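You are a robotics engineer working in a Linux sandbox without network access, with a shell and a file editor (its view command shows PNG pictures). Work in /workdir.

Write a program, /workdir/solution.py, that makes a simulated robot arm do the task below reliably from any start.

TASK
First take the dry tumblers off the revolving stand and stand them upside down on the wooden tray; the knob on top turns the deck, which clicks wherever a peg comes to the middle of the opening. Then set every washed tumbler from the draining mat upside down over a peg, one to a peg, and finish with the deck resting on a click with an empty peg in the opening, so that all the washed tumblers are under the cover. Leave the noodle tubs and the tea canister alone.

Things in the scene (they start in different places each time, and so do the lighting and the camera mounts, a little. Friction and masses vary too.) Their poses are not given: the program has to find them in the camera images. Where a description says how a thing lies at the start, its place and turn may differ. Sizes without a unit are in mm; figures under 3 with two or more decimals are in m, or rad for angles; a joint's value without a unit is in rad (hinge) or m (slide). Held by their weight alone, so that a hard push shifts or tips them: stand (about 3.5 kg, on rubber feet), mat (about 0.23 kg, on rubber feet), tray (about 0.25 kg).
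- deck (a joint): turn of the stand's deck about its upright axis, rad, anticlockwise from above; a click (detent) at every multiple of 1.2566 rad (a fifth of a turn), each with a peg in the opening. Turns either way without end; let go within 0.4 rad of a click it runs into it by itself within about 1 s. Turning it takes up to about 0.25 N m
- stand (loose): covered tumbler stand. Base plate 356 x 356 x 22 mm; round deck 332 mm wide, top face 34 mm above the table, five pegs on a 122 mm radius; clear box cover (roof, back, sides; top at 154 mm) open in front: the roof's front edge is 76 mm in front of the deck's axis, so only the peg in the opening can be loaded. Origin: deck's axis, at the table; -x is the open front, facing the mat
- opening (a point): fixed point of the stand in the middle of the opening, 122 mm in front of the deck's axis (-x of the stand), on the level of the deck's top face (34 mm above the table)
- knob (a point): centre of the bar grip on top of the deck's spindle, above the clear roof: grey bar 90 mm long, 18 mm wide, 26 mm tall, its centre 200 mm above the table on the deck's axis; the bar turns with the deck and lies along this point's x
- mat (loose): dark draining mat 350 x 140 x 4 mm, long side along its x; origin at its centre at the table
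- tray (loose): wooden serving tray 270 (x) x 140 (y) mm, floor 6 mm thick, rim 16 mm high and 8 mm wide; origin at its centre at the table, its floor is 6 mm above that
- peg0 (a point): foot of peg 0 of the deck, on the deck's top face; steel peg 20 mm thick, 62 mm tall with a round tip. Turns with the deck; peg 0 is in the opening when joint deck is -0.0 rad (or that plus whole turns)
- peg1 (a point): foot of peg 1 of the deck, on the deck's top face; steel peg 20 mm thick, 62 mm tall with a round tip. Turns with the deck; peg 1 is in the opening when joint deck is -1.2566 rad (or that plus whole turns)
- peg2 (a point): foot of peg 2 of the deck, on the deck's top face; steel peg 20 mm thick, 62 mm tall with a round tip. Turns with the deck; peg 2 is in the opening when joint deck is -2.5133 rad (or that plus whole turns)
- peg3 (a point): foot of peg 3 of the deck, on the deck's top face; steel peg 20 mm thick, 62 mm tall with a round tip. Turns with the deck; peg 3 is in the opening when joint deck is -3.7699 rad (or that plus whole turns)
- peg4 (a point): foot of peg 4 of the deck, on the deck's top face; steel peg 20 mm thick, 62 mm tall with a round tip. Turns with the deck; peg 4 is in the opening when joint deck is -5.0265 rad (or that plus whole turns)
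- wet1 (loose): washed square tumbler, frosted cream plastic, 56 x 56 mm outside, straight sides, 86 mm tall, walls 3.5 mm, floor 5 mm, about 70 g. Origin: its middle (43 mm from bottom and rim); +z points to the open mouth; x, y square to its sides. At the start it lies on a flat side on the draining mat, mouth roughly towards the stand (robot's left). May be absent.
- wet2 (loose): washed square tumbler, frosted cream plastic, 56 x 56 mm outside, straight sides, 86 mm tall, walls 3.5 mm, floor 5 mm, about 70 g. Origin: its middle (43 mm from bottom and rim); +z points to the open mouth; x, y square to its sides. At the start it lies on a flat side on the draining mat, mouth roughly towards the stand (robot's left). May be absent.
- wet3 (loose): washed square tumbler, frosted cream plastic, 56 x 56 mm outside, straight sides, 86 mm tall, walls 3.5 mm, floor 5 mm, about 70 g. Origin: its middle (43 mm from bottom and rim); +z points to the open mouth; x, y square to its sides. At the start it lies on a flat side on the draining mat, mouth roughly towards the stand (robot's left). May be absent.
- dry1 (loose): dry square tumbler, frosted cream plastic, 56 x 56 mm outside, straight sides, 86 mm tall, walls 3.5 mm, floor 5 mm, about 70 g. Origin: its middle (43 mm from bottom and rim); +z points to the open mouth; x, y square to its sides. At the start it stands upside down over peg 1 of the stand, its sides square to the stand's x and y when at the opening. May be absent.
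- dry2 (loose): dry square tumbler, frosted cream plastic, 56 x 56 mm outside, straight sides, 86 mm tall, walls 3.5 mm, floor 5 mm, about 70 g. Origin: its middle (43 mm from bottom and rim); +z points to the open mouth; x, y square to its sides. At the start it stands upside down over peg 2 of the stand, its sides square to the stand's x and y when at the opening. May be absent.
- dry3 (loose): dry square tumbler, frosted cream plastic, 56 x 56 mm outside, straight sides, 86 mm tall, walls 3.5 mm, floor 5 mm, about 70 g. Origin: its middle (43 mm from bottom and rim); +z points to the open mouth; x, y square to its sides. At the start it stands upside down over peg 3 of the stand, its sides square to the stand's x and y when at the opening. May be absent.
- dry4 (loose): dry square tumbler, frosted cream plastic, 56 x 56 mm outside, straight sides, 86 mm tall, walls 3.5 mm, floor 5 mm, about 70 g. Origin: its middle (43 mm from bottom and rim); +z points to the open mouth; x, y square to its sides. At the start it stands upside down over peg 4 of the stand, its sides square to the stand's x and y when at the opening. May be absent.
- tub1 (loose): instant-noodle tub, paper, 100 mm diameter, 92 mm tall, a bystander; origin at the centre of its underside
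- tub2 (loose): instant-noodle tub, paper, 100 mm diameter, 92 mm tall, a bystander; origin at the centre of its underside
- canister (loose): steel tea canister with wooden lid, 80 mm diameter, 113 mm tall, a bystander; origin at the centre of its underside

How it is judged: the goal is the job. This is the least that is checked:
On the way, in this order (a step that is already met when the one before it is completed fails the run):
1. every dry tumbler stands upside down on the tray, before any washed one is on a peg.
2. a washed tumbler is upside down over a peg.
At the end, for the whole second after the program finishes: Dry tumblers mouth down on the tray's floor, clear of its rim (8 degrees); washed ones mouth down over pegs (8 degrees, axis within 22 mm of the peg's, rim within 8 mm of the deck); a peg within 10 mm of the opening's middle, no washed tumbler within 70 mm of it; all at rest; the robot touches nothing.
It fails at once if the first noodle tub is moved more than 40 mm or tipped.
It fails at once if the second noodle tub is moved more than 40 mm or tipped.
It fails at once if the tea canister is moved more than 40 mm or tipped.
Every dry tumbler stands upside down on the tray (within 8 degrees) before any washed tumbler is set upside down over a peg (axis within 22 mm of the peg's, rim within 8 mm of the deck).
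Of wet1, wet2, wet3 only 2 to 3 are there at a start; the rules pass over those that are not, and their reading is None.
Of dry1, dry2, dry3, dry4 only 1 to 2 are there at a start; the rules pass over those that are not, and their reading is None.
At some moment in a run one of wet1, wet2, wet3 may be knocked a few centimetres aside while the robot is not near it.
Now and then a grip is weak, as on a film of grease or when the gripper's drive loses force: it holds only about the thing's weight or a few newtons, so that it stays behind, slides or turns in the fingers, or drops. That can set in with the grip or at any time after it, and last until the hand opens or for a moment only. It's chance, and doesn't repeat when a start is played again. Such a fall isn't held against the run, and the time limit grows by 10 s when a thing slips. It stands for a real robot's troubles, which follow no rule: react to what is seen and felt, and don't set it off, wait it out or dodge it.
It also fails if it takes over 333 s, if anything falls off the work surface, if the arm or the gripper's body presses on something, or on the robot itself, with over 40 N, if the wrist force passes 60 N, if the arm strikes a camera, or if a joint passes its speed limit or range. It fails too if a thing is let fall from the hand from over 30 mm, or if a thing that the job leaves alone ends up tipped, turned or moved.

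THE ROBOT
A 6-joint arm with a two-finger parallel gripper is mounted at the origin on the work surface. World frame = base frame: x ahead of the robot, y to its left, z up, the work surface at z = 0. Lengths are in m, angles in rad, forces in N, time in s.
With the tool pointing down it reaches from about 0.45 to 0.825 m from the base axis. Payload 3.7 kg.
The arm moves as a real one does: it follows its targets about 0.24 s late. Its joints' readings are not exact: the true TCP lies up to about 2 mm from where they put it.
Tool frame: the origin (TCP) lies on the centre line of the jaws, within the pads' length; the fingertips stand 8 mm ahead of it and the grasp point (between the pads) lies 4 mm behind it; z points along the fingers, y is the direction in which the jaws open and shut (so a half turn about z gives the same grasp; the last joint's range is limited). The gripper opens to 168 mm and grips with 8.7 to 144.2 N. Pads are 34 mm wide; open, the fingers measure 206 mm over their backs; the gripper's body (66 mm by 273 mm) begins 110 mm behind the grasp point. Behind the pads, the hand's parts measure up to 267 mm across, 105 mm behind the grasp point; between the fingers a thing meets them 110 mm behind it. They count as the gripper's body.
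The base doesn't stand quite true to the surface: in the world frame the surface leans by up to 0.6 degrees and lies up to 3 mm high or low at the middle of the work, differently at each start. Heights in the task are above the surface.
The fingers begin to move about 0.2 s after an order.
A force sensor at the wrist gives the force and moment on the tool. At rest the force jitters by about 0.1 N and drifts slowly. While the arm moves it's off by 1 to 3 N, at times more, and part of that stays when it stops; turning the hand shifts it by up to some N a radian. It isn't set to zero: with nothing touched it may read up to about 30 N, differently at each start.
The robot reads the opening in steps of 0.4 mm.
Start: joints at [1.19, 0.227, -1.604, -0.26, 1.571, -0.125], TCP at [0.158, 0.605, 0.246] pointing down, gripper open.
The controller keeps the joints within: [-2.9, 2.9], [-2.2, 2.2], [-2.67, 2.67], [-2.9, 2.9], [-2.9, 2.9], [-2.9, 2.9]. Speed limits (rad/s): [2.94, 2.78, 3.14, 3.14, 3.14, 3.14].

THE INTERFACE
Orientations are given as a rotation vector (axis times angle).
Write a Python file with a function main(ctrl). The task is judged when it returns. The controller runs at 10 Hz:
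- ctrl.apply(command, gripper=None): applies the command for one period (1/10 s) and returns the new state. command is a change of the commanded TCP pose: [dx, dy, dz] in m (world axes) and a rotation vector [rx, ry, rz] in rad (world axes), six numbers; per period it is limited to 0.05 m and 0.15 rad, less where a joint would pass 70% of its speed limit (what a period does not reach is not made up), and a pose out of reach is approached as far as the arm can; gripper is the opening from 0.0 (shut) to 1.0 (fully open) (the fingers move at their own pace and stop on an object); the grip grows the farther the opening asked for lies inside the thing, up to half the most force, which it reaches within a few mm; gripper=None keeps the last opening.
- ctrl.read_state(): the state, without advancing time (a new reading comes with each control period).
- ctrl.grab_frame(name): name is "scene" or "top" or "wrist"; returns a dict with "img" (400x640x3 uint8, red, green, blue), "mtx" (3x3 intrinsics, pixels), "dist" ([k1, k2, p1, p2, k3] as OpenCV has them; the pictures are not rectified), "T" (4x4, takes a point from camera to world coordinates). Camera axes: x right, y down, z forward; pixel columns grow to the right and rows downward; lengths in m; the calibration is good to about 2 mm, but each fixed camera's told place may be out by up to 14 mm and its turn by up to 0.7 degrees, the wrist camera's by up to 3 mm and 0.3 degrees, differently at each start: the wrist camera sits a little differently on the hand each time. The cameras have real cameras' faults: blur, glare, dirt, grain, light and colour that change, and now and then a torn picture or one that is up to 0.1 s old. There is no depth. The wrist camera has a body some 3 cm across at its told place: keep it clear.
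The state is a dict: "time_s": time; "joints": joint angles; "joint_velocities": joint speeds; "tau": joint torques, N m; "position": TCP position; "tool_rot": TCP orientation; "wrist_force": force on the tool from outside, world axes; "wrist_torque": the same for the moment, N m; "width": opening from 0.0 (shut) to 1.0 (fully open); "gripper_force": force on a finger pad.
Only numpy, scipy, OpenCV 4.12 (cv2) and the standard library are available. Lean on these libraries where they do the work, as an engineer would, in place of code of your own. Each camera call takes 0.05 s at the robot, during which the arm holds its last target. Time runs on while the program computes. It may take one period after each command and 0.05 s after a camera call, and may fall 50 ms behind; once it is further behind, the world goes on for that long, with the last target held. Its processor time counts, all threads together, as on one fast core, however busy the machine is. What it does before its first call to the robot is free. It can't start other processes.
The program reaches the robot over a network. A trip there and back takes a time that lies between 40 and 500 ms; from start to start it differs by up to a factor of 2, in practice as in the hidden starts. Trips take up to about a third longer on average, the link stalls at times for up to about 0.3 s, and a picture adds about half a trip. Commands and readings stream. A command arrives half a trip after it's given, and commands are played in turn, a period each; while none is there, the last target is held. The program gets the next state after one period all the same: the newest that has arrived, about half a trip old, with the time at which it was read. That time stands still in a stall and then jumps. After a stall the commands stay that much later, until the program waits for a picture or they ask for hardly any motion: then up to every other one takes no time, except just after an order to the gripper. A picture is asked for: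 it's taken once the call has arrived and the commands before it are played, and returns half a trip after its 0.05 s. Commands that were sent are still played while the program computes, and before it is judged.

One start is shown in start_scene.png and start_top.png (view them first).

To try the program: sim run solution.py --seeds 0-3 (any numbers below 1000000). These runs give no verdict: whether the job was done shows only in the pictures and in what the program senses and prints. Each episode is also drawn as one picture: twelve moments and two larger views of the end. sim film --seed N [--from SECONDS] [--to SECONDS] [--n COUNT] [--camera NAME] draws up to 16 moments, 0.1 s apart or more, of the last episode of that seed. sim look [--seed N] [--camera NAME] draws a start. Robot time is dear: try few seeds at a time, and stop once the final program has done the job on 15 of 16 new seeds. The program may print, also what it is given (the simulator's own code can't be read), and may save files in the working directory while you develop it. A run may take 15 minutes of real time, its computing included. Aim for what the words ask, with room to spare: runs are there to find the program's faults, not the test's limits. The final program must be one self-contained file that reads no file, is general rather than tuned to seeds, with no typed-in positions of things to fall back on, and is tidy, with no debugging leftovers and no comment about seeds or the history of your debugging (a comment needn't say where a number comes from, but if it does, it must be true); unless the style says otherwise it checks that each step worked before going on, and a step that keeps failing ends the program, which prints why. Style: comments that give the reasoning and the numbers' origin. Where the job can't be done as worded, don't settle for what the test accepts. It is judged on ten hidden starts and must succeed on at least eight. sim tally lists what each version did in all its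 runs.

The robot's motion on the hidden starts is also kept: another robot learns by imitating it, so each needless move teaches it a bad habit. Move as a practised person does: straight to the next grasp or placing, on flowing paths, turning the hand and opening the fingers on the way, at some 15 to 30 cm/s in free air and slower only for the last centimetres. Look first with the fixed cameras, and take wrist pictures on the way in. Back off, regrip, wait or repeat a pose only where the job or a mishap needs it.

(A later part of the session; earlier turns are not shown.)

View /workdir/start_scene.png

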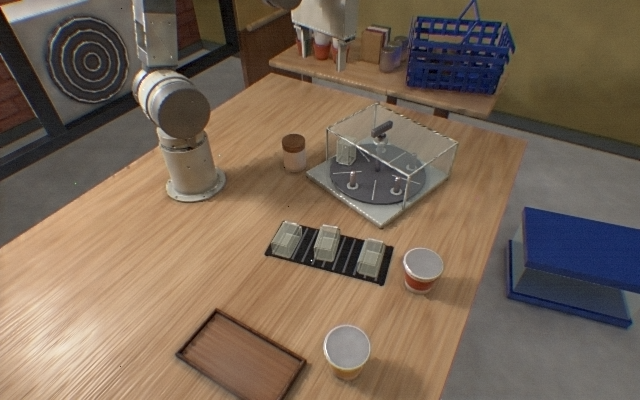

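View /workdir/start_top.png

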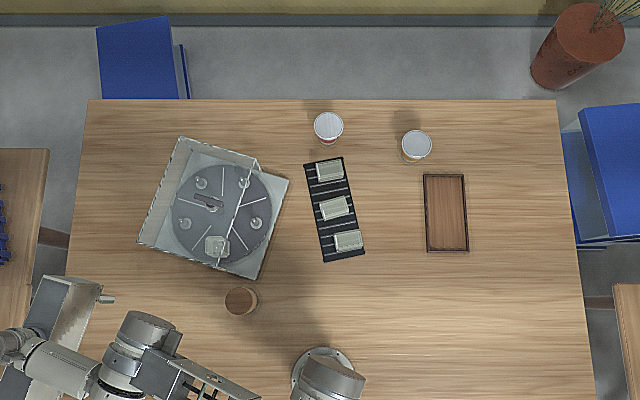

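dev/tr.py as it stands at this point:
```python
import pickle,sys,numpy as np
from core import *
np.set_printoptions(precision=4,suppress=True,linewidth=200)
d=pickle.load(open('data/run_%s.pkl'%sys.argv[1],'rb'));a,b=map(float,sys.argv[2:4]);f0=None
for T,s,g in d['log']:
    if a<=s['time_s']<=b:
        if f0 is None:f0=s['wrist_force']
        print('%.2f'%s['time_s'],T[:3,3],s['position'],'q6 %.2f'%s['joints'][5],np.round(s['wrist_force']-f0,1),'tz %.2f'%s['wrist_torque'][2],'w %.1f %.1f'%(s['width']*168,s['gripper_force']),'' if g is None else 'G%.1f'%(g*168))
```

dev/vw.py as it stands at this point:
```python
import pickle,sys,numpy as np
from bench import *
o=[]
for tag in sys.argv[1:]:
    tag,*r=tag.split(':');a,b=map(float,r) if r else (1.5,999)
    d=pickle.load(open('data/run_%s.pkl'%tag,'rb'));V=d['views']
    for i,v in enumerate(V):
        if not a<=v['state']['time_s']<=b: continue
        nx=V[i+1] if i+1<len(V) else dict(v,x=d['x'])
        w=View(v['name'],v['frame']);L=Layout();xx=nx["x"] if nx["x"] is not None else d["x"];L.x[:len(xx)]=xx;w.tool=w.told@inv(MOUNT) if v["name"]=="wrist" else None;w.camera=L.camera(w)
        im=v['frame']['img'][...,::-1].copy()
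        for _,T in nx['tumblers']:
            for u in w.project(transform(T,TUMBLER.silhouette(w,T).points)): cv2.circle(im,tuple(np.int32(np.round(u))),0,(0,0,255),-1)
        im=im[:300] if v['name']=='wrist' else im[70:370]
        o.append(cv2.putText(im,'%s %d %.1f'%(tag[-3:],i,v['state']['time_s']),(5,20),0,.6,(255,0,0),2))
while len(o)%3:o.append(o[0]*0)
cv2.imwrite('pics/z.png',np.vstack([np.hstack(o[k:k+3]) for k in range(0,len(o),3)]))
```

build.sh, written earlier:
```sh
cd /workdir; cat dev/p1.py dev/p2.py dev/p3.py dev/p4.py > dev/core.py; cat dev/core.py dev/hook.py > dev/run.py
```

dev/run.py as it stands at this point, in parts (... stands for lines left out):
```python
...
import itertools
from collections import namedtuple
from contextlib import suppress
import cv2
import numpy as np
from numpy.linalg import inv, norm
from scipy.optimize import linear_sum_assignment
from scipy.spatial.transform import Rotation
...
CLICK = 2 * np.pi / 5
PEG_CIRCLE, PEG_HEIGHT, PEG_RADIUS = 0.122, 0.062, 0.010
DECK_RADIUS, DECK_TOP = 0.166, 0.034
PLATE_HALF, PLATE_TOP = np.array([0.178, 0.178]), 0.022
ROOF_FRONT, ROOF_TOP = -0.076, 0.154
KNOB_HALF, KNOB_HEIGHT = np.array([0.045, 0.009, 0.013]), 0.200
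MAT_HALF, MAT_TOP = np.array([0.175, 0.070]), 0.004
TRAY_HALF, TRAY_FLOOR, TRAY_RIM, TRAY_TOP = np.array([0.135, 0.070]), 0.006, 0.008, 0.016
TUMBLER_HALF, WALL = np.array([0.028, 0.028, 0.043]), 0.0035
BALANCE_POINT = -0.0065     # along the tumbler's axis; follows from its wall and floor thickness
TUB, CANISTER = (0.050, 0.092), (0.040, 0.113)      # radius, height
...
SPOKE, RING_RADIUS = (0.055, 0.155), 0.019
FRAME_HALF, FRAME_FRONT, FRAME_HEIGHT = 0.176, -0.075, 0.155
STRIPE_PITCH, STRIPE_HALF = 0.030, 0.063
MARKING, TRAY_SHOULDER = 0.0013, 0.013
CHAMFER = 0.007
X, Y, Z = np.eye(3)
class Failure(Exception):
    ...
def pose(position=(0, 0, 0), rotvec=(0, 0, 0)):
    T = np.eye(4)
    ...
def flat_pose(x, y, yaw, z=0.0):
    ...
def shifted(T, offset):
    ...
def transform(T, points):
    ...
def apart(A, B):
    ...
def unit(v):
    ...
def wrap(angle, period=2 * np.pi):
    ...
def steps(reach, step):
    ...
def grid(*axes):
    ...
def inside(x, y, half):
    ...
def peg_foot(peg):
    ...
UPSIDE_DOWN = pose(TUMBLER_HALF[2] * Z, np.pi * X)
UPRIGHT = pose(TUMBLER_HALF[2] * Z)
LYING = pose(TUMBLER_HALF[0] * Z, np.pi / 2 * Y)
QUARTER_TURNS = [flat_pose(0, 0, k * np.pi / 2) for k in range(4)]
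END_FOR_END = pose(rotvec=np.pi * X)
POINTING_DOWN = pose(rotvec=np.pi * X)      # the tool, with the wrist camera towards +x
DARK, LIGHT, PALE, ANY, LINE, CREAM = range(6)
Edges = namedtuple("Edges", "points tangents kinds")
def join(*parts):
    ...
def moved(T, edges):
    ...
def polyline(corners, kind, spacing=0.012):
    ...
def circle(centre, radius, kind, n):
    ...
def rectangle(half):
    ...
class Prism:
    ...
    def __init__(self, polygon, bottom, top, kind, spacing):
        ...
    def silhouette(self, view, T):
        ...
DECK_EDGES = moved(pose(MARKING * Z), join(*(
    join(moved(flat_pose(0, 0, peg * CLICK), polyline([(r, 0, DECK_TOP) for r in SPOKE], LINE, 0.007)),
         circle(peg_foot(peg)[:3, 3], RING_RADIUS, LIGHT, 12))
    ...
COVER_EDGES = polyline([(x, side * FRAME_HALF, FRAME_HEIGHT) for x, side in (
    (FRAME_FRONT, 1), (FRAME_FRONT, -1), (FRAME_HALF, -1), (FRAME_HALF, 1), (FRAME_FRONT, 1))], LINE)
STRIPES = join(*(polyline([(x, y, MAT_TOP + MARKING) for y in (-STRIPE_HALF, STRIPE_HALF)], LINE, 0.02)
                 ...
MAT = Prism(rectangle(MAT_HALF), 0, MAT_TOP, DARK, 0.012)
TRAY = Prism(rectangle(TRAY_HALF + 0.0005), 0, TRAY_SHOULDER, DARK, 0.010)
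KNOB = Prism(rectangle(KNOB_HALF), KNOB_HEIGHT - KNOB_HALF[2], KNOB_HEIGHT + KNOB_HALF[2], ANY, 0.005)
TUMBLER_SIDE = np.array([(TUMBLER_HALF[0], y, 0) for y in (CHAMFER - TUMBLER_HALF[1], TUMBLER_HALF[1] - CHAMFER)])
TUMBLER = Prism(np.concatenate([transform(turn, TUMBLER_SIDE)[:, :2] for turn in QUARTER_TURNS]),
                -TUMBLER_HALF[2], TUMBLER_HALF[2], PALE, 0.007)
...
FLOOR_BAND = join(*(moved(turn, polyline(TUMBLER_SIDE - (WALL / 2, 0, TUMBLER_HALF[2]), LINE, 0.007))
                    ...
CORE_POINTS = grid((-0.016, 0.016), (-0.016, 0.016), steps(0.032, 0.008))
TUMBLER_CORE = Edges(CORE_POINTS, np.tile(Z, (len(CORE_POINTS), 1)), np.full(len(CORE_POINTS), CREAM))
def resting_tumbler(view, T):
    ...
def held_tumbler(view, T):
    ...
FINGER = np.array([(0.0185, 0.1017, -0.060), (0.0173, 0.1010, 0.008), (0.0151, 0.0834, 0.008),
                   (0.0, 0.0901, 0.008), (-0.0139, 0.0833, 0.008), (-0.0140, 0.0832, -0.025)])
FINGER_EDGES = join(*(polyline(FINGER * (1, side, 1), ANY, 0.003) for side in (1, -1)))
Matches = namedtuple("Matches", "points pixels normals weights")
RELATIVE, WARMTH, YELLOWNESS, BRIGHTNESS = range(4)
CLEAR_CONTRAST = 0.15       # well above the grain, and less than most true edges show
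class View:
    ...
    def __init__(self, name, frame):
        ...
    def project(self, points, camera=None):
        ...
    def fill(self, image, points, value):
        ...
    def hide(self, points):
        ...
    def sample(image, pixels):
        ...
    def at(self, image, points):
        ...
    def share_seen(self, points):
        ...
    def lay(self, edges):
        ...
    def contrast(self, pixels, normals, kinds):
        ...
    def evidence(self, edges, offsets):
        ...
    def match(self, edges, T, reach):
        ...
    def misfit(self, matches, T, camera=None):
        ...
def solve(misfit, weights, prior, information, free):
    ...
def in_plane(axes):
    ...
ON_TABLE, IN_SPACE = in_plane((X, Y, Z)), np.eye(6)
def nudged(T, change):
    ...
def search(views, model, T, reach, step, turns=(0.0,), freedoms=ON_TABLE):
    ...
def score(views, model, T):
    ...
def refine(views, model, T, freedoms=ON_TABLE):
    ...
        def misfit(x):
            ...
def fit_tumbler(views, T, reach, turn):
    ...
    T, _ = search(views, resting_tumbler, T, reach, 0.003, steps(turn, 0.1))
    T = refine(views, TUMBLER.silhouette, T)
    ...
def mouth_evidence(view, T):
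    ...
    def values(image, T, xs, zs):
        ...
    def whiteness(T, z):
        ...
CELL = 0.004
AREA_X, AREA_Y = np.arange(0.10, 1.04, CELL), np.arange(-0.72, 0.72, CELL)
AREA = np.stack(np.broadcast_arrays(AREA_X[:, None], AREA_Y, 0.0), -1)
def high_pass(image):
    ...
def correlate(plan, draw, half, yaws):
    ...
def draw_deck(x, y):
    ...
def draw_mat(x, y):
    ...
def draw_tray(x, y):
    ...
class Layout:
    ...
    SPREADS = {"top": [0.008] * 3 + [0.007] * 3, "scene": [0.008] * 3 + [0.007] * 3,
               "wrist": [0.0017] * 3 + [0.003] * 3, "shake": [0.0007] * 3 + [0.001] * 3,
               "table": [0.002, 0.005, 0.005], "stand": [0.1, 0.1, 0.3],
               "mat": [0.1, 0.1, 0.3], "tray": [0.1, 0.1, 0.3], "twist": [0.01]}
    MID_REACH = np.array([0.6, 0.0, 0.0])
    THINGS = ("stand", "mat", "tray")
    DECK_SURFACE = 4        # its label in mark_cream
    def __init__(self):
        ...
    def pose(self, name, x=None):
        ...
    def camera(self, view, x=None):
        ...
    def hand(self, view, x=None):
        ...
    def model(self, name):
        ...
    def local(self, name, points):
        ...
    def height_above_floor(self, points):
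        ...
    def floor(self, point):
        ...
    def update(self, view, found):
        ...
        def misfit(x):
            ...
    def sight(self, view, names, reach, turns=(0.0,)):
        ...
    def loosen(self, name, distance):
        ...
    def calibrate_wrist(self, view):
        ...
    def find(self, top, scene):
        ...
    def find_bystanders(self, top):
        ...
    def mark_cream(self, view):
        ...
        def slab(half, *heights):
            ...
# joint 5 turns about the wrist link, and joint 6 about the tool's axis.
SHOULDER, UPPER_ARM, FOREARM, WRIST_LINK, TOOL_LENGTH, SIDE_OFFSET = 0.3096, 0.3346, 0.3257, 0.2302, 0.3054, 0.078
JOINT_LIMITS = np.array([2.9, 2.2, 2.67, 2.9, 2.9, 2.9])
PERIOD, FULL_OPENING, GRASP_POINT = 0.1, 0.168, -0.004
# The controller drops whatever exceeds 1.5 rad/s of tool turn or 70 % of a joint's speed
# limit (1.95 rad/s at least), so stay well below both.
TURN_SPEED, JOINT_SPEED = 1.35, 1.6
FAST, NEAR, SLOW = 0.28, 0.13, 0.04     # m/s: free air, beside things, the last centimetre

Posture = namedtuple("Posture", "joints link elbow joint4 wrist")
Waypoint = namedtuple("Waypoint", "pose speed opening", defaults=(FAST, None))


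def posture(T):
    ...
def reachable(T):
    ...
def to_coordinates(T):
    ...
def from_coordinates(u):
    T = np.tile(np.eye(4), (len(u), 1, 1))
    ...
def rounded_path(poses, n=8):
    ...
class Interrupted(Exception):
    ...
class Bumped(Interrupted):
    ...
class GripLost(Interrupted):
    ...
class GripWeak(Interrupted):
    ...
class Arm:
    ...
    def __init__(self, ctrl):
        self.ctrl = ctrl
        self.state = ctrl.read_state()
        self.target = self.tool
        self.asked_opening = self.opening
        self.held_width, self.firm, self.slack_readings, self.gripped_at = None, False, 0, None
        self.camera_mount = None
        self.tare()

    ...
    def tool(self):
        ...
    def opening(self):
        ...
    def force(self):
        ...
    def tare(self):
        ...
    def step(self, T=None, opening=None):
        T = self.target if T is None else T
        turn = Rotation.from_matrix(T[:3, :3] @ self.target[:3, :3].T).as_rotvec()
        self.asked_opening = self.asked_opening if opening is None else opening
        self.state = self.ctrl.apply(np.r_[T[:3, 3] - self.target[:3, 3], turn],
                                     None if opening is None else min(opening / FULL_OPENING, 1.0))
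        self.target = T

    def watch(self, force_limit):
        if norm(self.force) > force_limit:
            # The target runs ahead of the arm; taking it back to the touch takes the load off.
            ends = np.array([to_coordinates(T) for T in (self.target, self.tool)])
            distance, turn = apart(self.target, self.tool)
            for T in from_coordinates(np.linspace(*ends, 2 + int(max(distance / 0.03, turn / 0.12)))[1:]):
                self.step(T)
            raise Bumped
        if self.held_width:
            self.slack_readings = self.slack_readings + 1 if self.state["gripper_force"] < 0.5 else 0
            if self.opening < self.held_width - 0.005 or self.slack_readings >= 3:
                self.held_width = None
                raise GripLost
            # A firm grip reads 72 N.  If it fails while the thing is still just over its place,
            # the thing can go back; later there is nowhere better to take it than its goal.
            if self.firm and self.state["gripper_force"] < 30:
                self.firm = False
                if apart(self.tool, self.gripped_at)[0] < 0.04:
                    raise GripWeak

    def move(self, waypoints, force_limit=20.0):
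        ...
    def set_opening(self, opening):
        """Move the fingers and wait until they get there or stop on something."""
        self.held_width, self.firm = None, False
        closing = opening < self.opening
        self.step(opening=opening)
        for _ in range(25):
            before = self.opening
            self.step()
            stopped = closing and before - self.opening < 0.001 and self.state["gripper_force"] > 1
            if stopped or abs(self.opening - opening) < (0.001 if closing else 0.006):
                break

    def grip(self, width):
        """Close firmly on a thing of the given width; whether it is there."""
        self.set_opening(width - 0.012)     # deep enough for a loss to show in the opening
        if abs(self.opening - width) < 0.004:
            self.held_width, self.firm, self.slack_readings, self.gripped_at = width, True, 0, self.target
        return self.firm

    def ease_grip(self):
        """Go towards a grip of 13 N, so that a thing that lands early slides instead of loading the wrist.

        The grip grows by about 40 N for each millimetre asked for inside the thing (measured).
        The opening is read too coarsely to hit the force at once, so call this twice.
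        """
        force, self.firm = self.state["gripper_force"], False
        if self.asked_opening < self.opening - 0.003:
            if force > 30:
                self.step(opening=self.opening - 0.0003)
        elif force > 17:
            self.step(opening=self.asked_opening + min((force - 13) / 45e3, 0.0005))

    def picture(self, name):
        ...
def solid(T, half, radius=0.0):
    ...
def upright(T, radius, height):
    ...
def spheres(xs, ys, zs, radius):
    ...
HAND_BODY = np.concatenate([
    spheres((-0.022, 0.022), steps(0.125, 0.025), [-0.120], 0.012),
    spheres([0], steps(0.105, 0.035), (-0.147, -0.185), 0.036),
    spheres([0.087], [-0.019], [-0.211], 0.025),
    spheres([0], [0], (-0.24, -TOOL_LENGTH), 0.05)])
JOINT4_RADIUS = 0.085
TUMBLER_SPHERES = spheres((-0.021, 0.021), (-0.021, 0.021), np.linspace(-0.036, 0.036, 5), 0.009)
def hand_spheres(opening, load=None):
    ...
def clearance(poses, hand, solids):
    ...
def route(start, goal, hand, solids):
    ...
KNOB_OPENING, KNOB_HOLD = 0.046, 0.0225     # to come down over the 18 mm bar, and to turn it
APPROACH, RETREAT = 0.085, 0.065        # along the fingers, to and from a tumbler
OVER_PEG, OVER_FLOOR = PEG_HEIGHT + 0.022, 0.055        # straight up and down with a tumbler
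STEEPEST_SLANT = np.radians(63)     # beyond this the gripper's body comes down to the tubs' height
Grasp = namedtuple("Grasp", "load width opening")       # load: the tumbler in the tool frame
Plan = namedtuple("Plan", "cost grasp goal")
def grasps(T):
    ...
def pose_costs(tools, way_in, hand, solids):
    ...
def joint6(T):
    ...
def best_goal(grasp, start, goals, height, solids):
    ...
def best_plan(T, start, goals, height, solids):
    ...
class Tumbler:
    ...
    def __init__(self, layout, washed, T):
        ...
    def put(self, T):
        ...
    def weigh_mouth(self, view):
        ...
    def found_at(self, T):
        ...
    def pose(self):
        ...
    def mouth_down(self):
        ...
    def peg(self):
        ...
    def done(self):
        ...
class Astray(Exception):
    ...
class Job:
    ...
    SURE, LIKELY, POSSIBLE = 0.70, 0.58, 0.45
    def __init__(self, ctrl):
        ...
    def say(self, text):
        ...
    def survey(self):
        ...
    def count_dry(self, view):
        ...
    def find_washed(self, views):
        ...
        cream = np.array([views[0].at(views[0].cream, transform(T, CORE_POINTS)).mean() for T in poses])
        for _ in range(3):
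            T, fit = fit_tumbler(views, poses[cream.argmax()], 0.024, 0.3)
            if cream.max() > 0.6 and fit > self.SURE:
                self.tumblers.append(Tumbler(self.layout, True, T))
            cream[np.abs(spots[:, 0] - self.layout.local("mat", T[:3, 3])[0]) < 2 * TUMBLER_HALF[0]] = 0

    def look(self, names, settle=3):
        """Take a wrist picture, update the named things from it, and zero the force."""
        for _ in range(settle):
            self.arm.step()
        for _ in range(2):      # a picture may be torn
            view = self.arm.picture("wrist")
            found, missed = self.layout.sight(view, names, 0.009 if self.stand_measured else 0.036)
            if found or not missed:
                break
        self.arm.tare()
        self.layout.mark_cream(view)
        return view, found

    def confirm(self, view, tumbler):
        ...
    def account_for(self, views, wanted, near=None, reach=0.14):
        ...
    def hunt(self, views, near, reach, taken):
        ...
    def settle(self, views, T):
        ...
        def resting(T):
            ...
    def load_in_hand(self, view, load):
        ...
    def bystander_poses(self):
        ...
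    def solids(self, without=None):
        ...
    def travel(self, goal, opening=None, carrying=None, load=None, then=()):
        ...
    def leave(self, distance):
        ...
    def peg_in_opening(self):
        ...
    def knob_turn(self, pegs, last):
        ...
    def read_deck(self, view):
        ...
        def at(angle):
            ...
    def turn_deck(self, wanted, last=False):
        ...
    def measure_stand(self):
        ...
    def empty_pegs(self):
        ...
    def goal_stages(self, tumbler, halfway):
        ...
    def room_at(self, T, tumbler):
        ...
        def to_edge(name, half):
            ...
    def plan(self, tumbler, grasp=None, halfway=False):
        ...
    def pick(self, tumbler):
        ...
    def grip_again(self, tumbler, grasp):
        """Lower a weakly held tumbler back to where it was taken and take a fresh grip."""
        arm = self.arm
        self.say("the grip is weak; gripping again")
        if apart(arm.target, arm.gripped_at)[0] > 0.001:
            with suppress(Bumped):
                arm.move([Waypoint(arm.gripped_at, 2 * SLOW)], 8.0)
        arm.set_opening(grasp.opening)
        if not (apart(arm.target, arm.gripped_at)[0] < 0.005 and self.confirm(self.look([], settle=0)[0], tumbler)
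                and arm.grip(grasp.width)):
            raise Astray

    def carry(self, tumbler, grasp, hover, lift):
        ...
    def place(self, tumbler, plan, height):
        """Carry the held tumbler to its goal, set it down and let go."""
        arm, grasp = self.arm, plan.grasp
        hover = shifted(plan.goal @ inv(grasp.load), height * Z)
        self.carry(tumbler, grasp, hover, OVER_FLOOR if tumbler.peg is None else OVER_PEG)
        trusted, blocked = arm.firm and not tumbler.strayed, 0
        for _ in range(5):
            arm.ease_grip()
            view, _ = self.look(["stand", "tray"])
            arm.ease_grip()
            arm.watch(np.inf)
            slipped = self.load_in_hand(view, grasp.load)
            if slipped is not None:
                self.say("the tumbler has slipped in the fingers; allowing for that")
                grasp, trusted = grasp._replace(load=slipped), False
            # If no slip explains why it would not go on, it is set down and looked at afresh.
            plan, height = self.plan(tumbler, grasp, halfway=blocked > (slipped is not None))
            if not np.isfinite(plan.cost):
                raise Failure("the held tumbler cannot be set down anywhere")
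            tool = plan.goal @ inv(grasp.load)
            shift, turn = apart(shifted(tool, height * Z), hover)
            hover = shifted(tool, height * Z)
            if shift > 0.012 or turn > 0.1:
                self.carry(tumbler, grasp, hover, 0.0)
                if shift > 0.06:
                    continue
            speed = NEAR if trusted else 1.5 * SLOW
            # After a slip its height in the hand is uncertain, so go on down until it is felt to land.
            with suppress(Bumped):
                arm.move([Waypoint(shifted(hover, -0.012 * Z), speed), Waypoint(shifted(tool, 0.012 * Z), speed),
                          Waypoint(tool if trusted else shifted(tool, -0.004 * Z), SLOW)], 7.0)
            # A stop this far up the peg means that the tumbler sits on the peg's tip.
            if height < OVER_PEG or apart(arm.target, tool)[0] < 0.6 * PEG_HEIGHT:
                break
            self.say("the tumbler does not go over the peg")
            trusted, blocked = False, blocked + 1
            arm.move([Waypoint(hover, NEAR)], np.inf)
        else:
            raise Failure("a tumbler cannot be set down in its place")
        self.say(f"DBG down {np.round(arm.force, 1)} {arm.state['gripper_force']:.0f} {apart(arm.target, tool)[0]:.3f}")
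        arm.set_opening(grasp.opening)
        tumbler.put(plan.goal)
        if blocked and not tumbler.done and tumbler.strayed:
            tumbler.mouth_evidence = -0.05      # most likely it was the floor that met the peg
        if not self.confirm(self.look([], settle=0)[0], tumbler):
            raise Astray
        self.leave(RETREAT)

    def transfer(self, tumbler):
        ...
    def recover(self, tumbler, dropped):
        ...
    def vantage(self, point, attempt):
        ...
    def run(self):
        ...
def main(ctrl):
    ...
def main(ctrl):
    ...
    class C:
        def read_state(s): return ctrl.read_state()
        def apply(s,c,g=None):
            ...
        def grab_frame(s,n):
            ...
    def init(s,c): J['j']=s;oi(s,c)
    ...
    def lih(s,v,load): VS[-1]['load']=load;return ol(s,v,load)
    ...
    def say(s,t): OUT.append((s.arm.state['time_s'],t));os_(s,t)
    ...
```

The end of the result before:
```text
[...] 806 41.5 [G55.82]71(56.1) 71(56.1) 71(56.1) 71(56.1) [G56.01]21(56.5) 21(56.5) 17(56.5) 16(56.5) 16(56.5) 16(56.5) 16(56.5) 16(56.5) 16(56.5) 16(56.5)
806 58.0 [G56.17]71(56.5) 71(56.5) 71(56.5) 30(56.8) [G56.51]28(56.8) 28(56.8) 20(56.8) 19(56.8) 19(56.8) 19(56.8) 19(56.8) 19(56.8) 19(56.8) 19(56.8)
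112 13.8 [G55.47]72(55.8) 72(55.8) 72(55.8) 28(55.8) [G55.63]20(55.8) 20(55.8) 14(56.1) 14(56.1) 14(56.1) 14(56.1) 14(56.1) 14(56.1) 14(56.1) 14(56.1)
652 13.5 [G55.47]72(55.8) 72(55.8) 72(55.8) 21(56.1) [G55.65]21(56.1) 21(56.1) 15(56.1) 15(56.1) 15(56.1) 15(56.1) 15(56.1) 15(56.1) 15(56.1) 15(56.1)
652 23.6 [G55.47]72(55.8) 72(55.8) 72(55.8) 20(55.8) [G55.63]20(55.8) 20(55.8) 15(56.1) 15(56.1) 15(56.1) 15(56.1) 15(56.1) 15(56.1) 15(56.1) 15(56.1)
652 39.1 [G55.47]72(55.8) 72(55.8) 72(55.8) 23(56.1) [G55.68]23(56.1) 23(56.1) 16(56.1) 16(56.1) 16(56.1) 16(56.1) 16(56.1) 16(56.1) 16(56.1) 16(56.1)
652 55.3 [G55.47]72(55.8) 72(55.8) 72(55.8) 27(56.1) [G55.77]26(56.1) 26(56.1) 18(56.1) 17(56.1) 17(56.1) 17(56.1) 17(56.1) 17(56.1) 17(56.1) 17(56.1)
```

```bash
cd /workdir/dev; python3 - <<'E'
from ed import sub
sub('p3','''        self.held_width, self.firm, self.slack_readings, self.gripped_at = None, False, 0, None
''','''        self.held_width, self.gripped_at = None, None       # as read when the grip was taken
        self.firm, self.easing, self.slack_readings = False, False, 0
''',
'''        self.asked_opening = self.asked_opening if opening is None else opening
        self.state = self.ctrl.apply(np.r_[T[:3, 3] - self.target[:3, 3], turn],
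                                     None if opening is None else min(opening / FULL_OPENING, 1.0))
        self.target = T
''','''        grip = self.state["gripper_force"]
        if self.easing and opening is None and LIGHT_GRIP + 3 < grip < 30 and abs(grip - self.last_grip) < 2:
            opening, self.easing = self.asked_opening + (grip - LIGHT_GRIP) / GRIP_STIFFNESS, False
        self.asked_opening = self.asked_opening if opening is None else opening
        self.state = self.ctrl.apply(np.r_[T[:3, 3] - self.target[:3, 3], turn],
                                     None if opening is None else min(opening / FULL_OPENING, 1.0))
        self.target, self.last_grip = T, grip
''',
'''        self.firm, self.easing, self.slack_readings = False, False, 0
''','''        self.firm, self.easing, self.slack_readings, self.last_grip = False, False, 0, 0.0
''',
'''        self.held_width, self.firm = None, False
''','''        self.held_width, self.firm, self.easing = None, False, False
''',
'''self.slack_readings, self.gripped_at = width, True, 0, self.target''','''self.slack_readings, self.gripped_at = self.opening, True, 0, self.target''',
'''        """Go towards a grip of 13 N, so that a thing that lands early slides instead of loading the wrist.

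        The grip grows by about 40 N for each millimetre asked for inside the thing (measured).
        The opening is read too coarsely to hit the force at once, so call this twice.
        """
        force, self.firm = self.state["gripper_force"], False
        if self.asked_opening < self.opening - 0.003:
            if force > 30:
                self.step(opening=self.opening - 0.0003)
        elif force > 17:
            self.step(opening=self.asked_opening + min((force - 13) / 45e3, 0.0005))
''','''        """Hold the thing lightly, so that if it lands early it slides instead of loading the wrist.

        The arm is stiff and stops too late to protect itself by feel alone.  The opening is read
        too coarsely to hit the force at once, so step() corrects it when the force has settled.
        """
        if self.asked_opening < self.held_width - 0.003:
            self.step(opening=self.held_width + 0.0001)
            self.firm, self.easing = False, True
''',
'''FAST, NEAR, SLOW =''','''# The pads' friction is about 1.1, so a light grip slides at some 20 N, still 30 times a
# tumbler's weight.  The stiffness is measured: N of grip for each m asked for inside a thing.
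LIGHT_GRIP, GRIP_STIFFNESS = 9.0, 29e3
FAST, NEAR, SLOW =''')
sub('p4','''            with suppress(Bumped):
                arm.move([Waypoint(arm.gripped_at, 2 * SLOW)], 8.0)
        arm.set_opening(grasp.opening)
        if not (apart(arm.target, arm.gripped_at)[0] < 0.005 and self.confirm(self.look([], settle=0)[0], tumbler)
                and arm.grip(grasp.width)):
            raise Astray
''','''            arm.ease_grip()     # it may have slid down, and the force may come back at any moment
            arm.wait(0.3)
            arm.move([Waypoint(arm.gripped_at, SLOW)], 40.0)
        arm.set_opening(grasp.opening)
        if not (self.confirm(self.look([], settle=0)[0], tumbler) and arm.grip(grasp.width)):
            raise Astray
''','''            arm.ease_grip()
            arm.watch(np.inf)
''','''            arm.watch(np.inf)
''',
'''    def look(self, names, settle=3):
        """Take a wrist picture, update the named things from it, and zero the force."""
        for _ in range(settle):
            self.arm.step()
''','''    def look(self, names, settle=0.3):
        """Take a wrist picture, update the named things from it, and zero the force."""
        self.arm.wait(settle)
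''','settle=8','settle=0.8')
sub('p3','''    def watch(self, force_limit):''','''    def wait(self, seconds):
        for _ in range(round(seconds / PERIOD)):
            self.step()

    def watch(self, force_limit):''')
E
cat ed.py; cd ..; sh dev/build.sh; sim run dev/run.py --seeds 4-7 | grep -v "DBG pegs"
```

```text
def sub(f,*pairs):
    p='/workdir/dev/%s.py'%f;s=open(p).read()
    for a,b in zip(pairs[::2],pairs[1::2]):
        assert s.count(a)==1,(s.count(a),a)
        s=s.replace(a,b)
    open(p,'w').write(s)
seed 4: ran (49.39 s, 0.99 s of it while the program computed)
  peaks (forces smoothed over 0.04 s; joint_speed as a share of its limit): {'wrist_N': 21.79, 'joint_speed': 0.51}
  printed:
      0.3 s  2 washed tumblers on the mat
      7.4 s  turned peg 1 to the opening
      9.6 s  DBG onpeg 0.78 [0.003 0.003]
     14.6 s  DBG hand 0.72 0.00 0.004 0.00
     15.8 s  DBG down [-0.5  0.3 -0.5] 10 0.000
     16.5 s  DBG confirm 0.79 [0.001 0.003]
     16.5 s  a dry tumbler is on the tray
     19.0 s  DBG fit True 0.82 [0.    0.019]
     19.0 s  DBG fit False 0.81 [0.001 0.025]
     24.4 s  DBG hand 0.61 -0.01 0.002 0.12
     25.9 s  DBG down [ 0.5 -0.3  0.5] 10 0.000
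     26.6 s  DBG confirm 0.76 [0.004 0.151]
     26.6 s  a washed tumbler is over its peg
     31.7 s  turned peg 0 to the opening
     35.1 s  DBG fit True 0.82 [0.001 0.001]
     40.6 s  DBG hand 0.56 -0.01 0.001 0.15
     42.1 s  DBG down [-0.1  0.3 -0.2] 11 0.000
     42.7 s  DBG confirm 0.74 [0.006 0.158]
     42.7 s  a washed tumbler is over its peg
     46.9 s  turned peg 4 to the opening
     48.0 s  DBG deck 0.00
     48.0 s  finished
    tag 2309288671
seed 5: ran (64.48 s, 1.12 s of it while the program computed)
  peaks (forces smoothed over 0.04 s; joint_speed as a share of its limit): {'wrist_N': 17.54, 'joint_speed': 0.51}
  printed:
      0.5 s  3 washed tumblers on the mat
      7.2 s  turned peg 4 to the opening
      9.3 s  DBG onpeg 0.76 [0.006 0.042]
     14.2 s  DBG hand 0.70 0.01 0.001 0.01
     15.4 s  DBG down [ 0.4  0.1 -0.4] 9 0.000
     16.1 s  DBG confirm 0.76 [0.001 0.012]
     16.1 s  a dry tumbler is on the tray
     18.4 s  DBG fit False 0.79 [0.002 0.038]
     18.4 s  DBG fit True 0.81 [0.001 0.009]
     18.4 s  DBG fit False 0.80 [0.001 0.016]
     23.7 s  DBG hand 0.49 -0.00 0.003 0.15
     25.2 s  DBG down [ 0.6 -0.2 -0.1] 7 0.000
     25.8 s  DBG confirm 0.71 [0.004 0.075]
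     25.8 s  a washed tumbler is over its peg
     30.6 s  turned peg 3 to the opening
     33.8 s  DBG fit True 0.80 [0.   0.02]
     33.8 s  DBG fit False 0.79 [0.002 0.015]
     39.3 s  DBG hand 0.50 -0.00 0.003 0.09
     40.8 s  DBG down [ 0.1 -0.   0.2] 12 0.000
     41.4 s  DBG confirm 0.70 [0.005 0.079]
     41.4 s  a washed tumbler is over its peg
     46.9 s  turned peg 2 to the opening
     49.8 s  DBG fit True 0.82 [0.002 0.002]
     55.3 s  DBG hand 0.48 0.01 0.003 0.12
     56.7 s  DBG down [0.3 0.6 0.6] 10 0.000
     57.4 s  DBG confirm 0.70 [0.006 0.078]
     57.4 s  a washed tumbler is over its peg
     62.0 s  turned peg 1 to the opening
     63.1 s  DBG deck 0.00
     63.1 s  finished
    tag 2309397219
seed 6: ran (73.92 s, 1.37 s of it while the program computed)
  peaks (forces smoothed over 0.04 s; joint_speed as a share of its limit): {'wrist_N': 20.37, 'joint_speed': 0.5}
  printed:
      0.4 s  2 washed tumblers on the mat
      8.4 s  turned peg 3 to the opening
     10.4 s  DBG onpeg 0.66 [0.002 0.007]
     12.4 s  the grip is weak; gripping again
     14.4 s  DBG confirm 0.53 [0.003 0.089]
     18.6 s  DBG hand 0.60 0.01 0.002 0.01
     19.8 s  DBG down [-0.1 -0.1 -0. ] 7 0.000
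     20.6 s  DBG confirm 0.74 [0.002 0.035]
     20.6 s  a dry tumbler is on the tray
     27.1 s  turned peg 2 to the opening
     29.1 s  DBG onpeg 0.67 [0.002 0.051]
     34.3 s  DBG hand 0.61 0.03 0.005 0.00
     35.5 s  DBG down [ 0.2 -0.2 -0.1] 9 0.000
     36.1 s  DBG confirm 0.58 [0.002 0.014]
     36.1 s  a dry tumbler is on the tray
     39.0 s  DBG fit True 0.51 [0.011 0.15 ]
     39.0 s  DBG fit False 0.75 [0.001 0.009]
     39.0 s  DBG hunt True 0.73 [0.451 0.063 0.031] [-0.05  1.   -0.  ]
     40.5 s  DBG fit True 0.74 [0.001 0.018]
     46.8 s  DBG hand 0.61 -0.00 0.002 0.05
     49.0 s  DBG down [0.2 0.2 0.1] 7 0.004
     50.0 s  DBG confirm 0.75 [0.001 0.049]
     50.0 s  a washed tumbler is over its peg
     54.8 s  turned peg 1 to the opening
     58.3 s  DBG fit True 0.80 [0.002 0.004]
     63.8 s  DBG hand 0.55 -0.00 0.003 0.10
     65.3 s  DBG down [-0.1 -0.  -0.4] 10 0.000
     65.9 s  DBG confirm 0.75 [0.001 0.096]
     65.9 s  a washed tumbler is over its peg
     71.3 s  turned peg 0 to the opening
     72.5 s  DBG deck 0.00
     72.5 s  finished
    tag 2309288878
seed 7: ran (91.08 s, 2.22 s of it while the program computed)
  peaks (forces smoothed over 0.04 s; joint_speed as a share of its limit): {'wrist_N': 13.92, 'joint_speed': 0.52}
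  printed:
      0.4 s  3 washed tumblers on the mat
      6.8 s  turned peg 1 to the opening
      8.9 s  DBG onpeg 0.68 [0.002 0.023]
     14.2 s  DBG hand 0.66 -0.00 0.001 0.00
     15.4 s  DBG down [ 0.3  0.6 -0.5] 11 0.000
     16.1 s  DBG confirm 0.77 [0.002 0.008]
     16.1 s  a dry tumbler is on the tray
     22.6 s  turned peg 2 to the opening
     24.5 s  DBG onpeg 0.70 [0.001 0.05 ]
     29.7 s  DBG hand 0.61 -0.00 0.002 0.01
     30.9 s  DBG down [ 0.4 -0.  -0.3] 11 0.000
     31.5 s  DBG confirm 0.74 [0.    0.008]
     31.5 s  a dry tumbler is on the tray
     34.0 s  DBG fit False 0.61 [0.002 0.01 ]
     34.0 s  DBG fit False 0.06 [0.014 0.18 ]
     34.0 s  DBG fit True 0.80 [0.001 0.013]
     34.0 s  DBG hunt False 0.64 [ 0.492 -0.117  0.051] [-0.37 -0.01 -0.93]
     39.8 s  DBG hand 0.56 -0.00 0.005 0.15
     41.3 s  DBG down [-0.1  0.4  0.5] 11 0.000
     41.9 s  DBG confirm 0.72 [0.006 0.176]
     41.9 s  a washed tumbler is over its peg
     46.7 s  turned peg 1 to the opening
     49.9 s  DBG fit True 0.67 [0.018 0.106]
     49.9 s  DBG hunt True 0.82 [ 0.505 -0.114  0.032] [-0.02  1.    0.  ]
     52.5 s  DBG fit False 0.80 [0.001 0.001]
     52.5 s  DBG fit True 0.82 [0.001 0.013]
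     58.7 s  DBG hand 0.49 0.02 0.010 0.15
     60.9 s  DBG down [ 0.2  0.4 -0.3] 12 0.004
     61.7 s  DBG confirm 0.67 [0.005 0.163]
     61.7 s  a washed tumbler is over its peg
     66.8 s  turned peg 0 to the opening
     69.8 s  DBG fit True 0.81 [0.001 0.003]
     71.6 s  the grip is weak; gripping again
     72.3 s  the tumbler slipped out of the fingers; looking for it
     74.4 s  DBG fit True 0.89 [0.001 0.048]
     74.4 s  DBG mouth inf [0.07 1.   0.01]
     75.4 s  DBG fit True 0.82 [0.    0.001]
     81.5 s  DBG hand 0.51 0.01 0.008 0.18
     83.7 s  DBG down [-0.7 -0.8  5.4] 9 0.004
     84.3 s  DBG confirm 0.69 [0.005 0.163]
     84.3 s  a washed tumbler is over its peg
     88.5 s  turned peg 4 to the opening
     89.7 s  DBG deck 0.00
     89.7 s  finished
    tag 2309417492
seed 4 drawn, picture: /workdir/pics/film_41_4.png
seed 5 drawn, picture: /workdir/pics/film_41_5.png
seed 6 drawn, picture: /workdir/pics/film_41_6.png
seed 7 drawn, picture: /workdir/pics/film_41_7.png
4 run
```

```bash
cd /workdir; export OMP_NUM_THREADS=1; python3 dev/tr.py 2309417492 71 74.5; python3 dev/vw.py 2309417492:0:0.5 2309417492:33:35 2309417492:49:53 2309288878:38:41  2309417492:74:76
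```

View /workdir/pics/z.png

```text
71.09 [ 0.4239 -0.0984  0.0278] [ 0.4238 -0.1003  0.03  ] q6 -2.47 [0. 0. 0.] tz -0.01 w 86.1 0.0 
71.19 [ 0.4239 -0.0984  0.0278] [ 0.424  -0.0994  0.029 ] q6 -2.46 [-0.1  0.1 -0. ] tz -0.02 w 82.6 0.0 
71.29 [ 0.4239 -0.0984  0.0278] [ 0.4241 -0.099   0.0286] q6 -2.46 [ 0.2  0.1 -0. ] tz -0.01 w 69.2 0.0 
71.39 [ 0.4239 -0.0984  0.0278] [ 0.4242 -0.0988  0.0284] q6 -2.46 [-2.7 -0.8  6.9] tz 0.51 w 56.8 70.3 
71.49 [ 0.4239 -0.0984  0.0278] [ 0.4243 -0.0988  0.0284] q6 -2.46 [-4.9 -1.4  9.5] tz 0.88 w 56.8 70.2 
71.59 [ 0.4239 -0.0984  0.0278] [ 0.4243 -0.0988  0.0284] q6 -2.46 [ 0.4 -0.2 -0.1] tz -0.07 w 55.8 22.8 
71.69 [ 0.4239 -0.0984  0.031 ] [ 0.4242 -0.0985  0.0282] q6 -2.46 [ 0.  -0.3  0.2] tz 0.01 w 56.1 5.0 G56.9
71.79 [ 0.4239 -0.0984  0.031 ] [ 0.4236 -0.0979  0.0287] q6 -2.46 [-0.   0.1 -0.5] tz -0.02 w 56.1 4.8 
71.89 [ 0.4239 -0.0984  0.031 ] [ 0.4234 -0.0977  0.0297] q6 -2.46 [-0.2  0.  -0.3] tz 0.04 w 56.5 0.1 
71.99 [ 0.4239 -0.0984  0.031 ] [ 0.4237 -0.0979  0.0306] q6 -2.46 [-0. -0. -0.] tz 0.03 w 56.8 0.1 
72.09 [ 0.4239 -0.0984  0.031 ] [ 0.4238 -0.098   0.0309] q6 -2.46 [-0.3  0.2 -0.2] tz 0.03 w 56.8 0.1 
72.19 [ 0.4239 -0.0984  0.0305] [ 0.4239 -0.0981  0.031 ] q6 -2.46 [-0.2 -0.1 -0.2] tz 0.04 w 56.8 0.1 
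72.29 [ 0.4239 -0.0984  0.0297] [ 0.4239 -0.0981  0.031 ] q6 -2.46 [-0.3 -0.  -0.2] tz 0.05 w 56.8 0.1 
72.39 [ 0.4239 -0.0984  0.029 ] [ 0.4241 -0.0983  0.0309] q6 -2.46 [-0.4 -0.  -0.1] tz 0.06 w 56.8 0.2 G86.0
72.49 [ 0.4239 -0.0984  0.029 ] [ 0.4242 -0.0985  0.0303] q6 -2.46 [-0.3 -0.4 -0. ] tz 0.06 w 56.8 0.2 
72.59 [ 0.4239 -0.0984  0.029 ] [ 0.4242 -0.0985  0.0297] q6 -2.46 [-0.3 -0.1 -0.2] tz 0.01 w 59.3 0.0 
72.69 [ 0.4239 -0.0984  0.029 ] [ 0.4243 -0.0986  0.0295] q6 -2.46 [-0.2 -0.1  0. ] tz 0.01 w 72.7 0.0 
72.79 [ 0.4239 -0.0984  0.029 ] [ 0.4243 -0.0987  0.0295] q6 -2.46 [-0.2 -0.1 -0.1] tz 0.00 w 84.0 0.0 
72.89 [ 0.4239 -0.0984  0.029 ] [ 0.4242 -0.0986  0.0294] q6 -2.46 [ 0.  -0.1 -0.1] tz -0.01 w 85.8 0.0 
72.99 [ 0.4238 -0.0999  0.0305] [ 0.4242 -0.0985  0.0294] q6 -2.46 [0.2 0.  0.1] tz -0.02 w 86.1 0.0 
73.09 [ 0.4237 -0.1035  0.0341] [ 0.4233 -0.0981  0.0294] q6 -2.46 [-0.4  0.7 -0.7] tz 0.01 w 86.1 0.0 
73.19 [ 0.4236 -0.1091  0.0397] [ 0.4232 -0.0997  0.031 ] q6 -2.47 [-0.2  0.3 -0.5] tz -0.01 w 86.1 0.0 
73.29 [ 0.4233 -0.1168  0.0474] [ 0.4234 -0.1031  0.0343] q6 -2.47 [-0.1  0.6 -0.6] tz -0.01 w 86.1 0.0 
73.39 [ 0.4231 -0.1256  0.0562] [ 0.4234 -0.1083  0.0393] q6 -2.48 [-0.2  0.2 -0.9] tz 0.00 w 86.1 0.0 
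73.49 [ 0.4229 -0.1325  0.0631] [ 0.4235 -0.1154  0.0462] q6 -2.48 [-0.6  0.1  0.1] tz -0.01 w 86.1 0.0 
73.59 [ 0.4227 -0.1373  0.0679] [ 0.4237 -0.1232  0.0537] q6 -2.49 [ 0.1 -0.6  1. ] tz -0.00 w 86.1 0.0 
73.69 [ 0.4227 -0.1401  0.0707] [ 0.4236 -0.13    0.0604] q6 -2.50 [-0.7  0.8 -0.8] tz 0.01 w 86.1 0.0 
73.79 [ 0.4226 -0.1408  0.0714] [ 0.4234 -0.1351  0.0654] q6 -2.51 [0.2 0.2 0.5] tz -0.01 w 86.1 0.0 
73.89 [ 0.4226 -0.1408  0.0714] [ 0.4231 -0.138   0.0685] q6 -2.51 [ 0.2 -0.7  0.4] tz -0.00 w 86.1 0.0 
73.99 [ 0.4226 -0.1408  0.0714] [ 0.4228 -0.1394  0.0701] q6 -2.51 [0.1 0.1 0.1] tz 0.00 w 86.1 0.0
```

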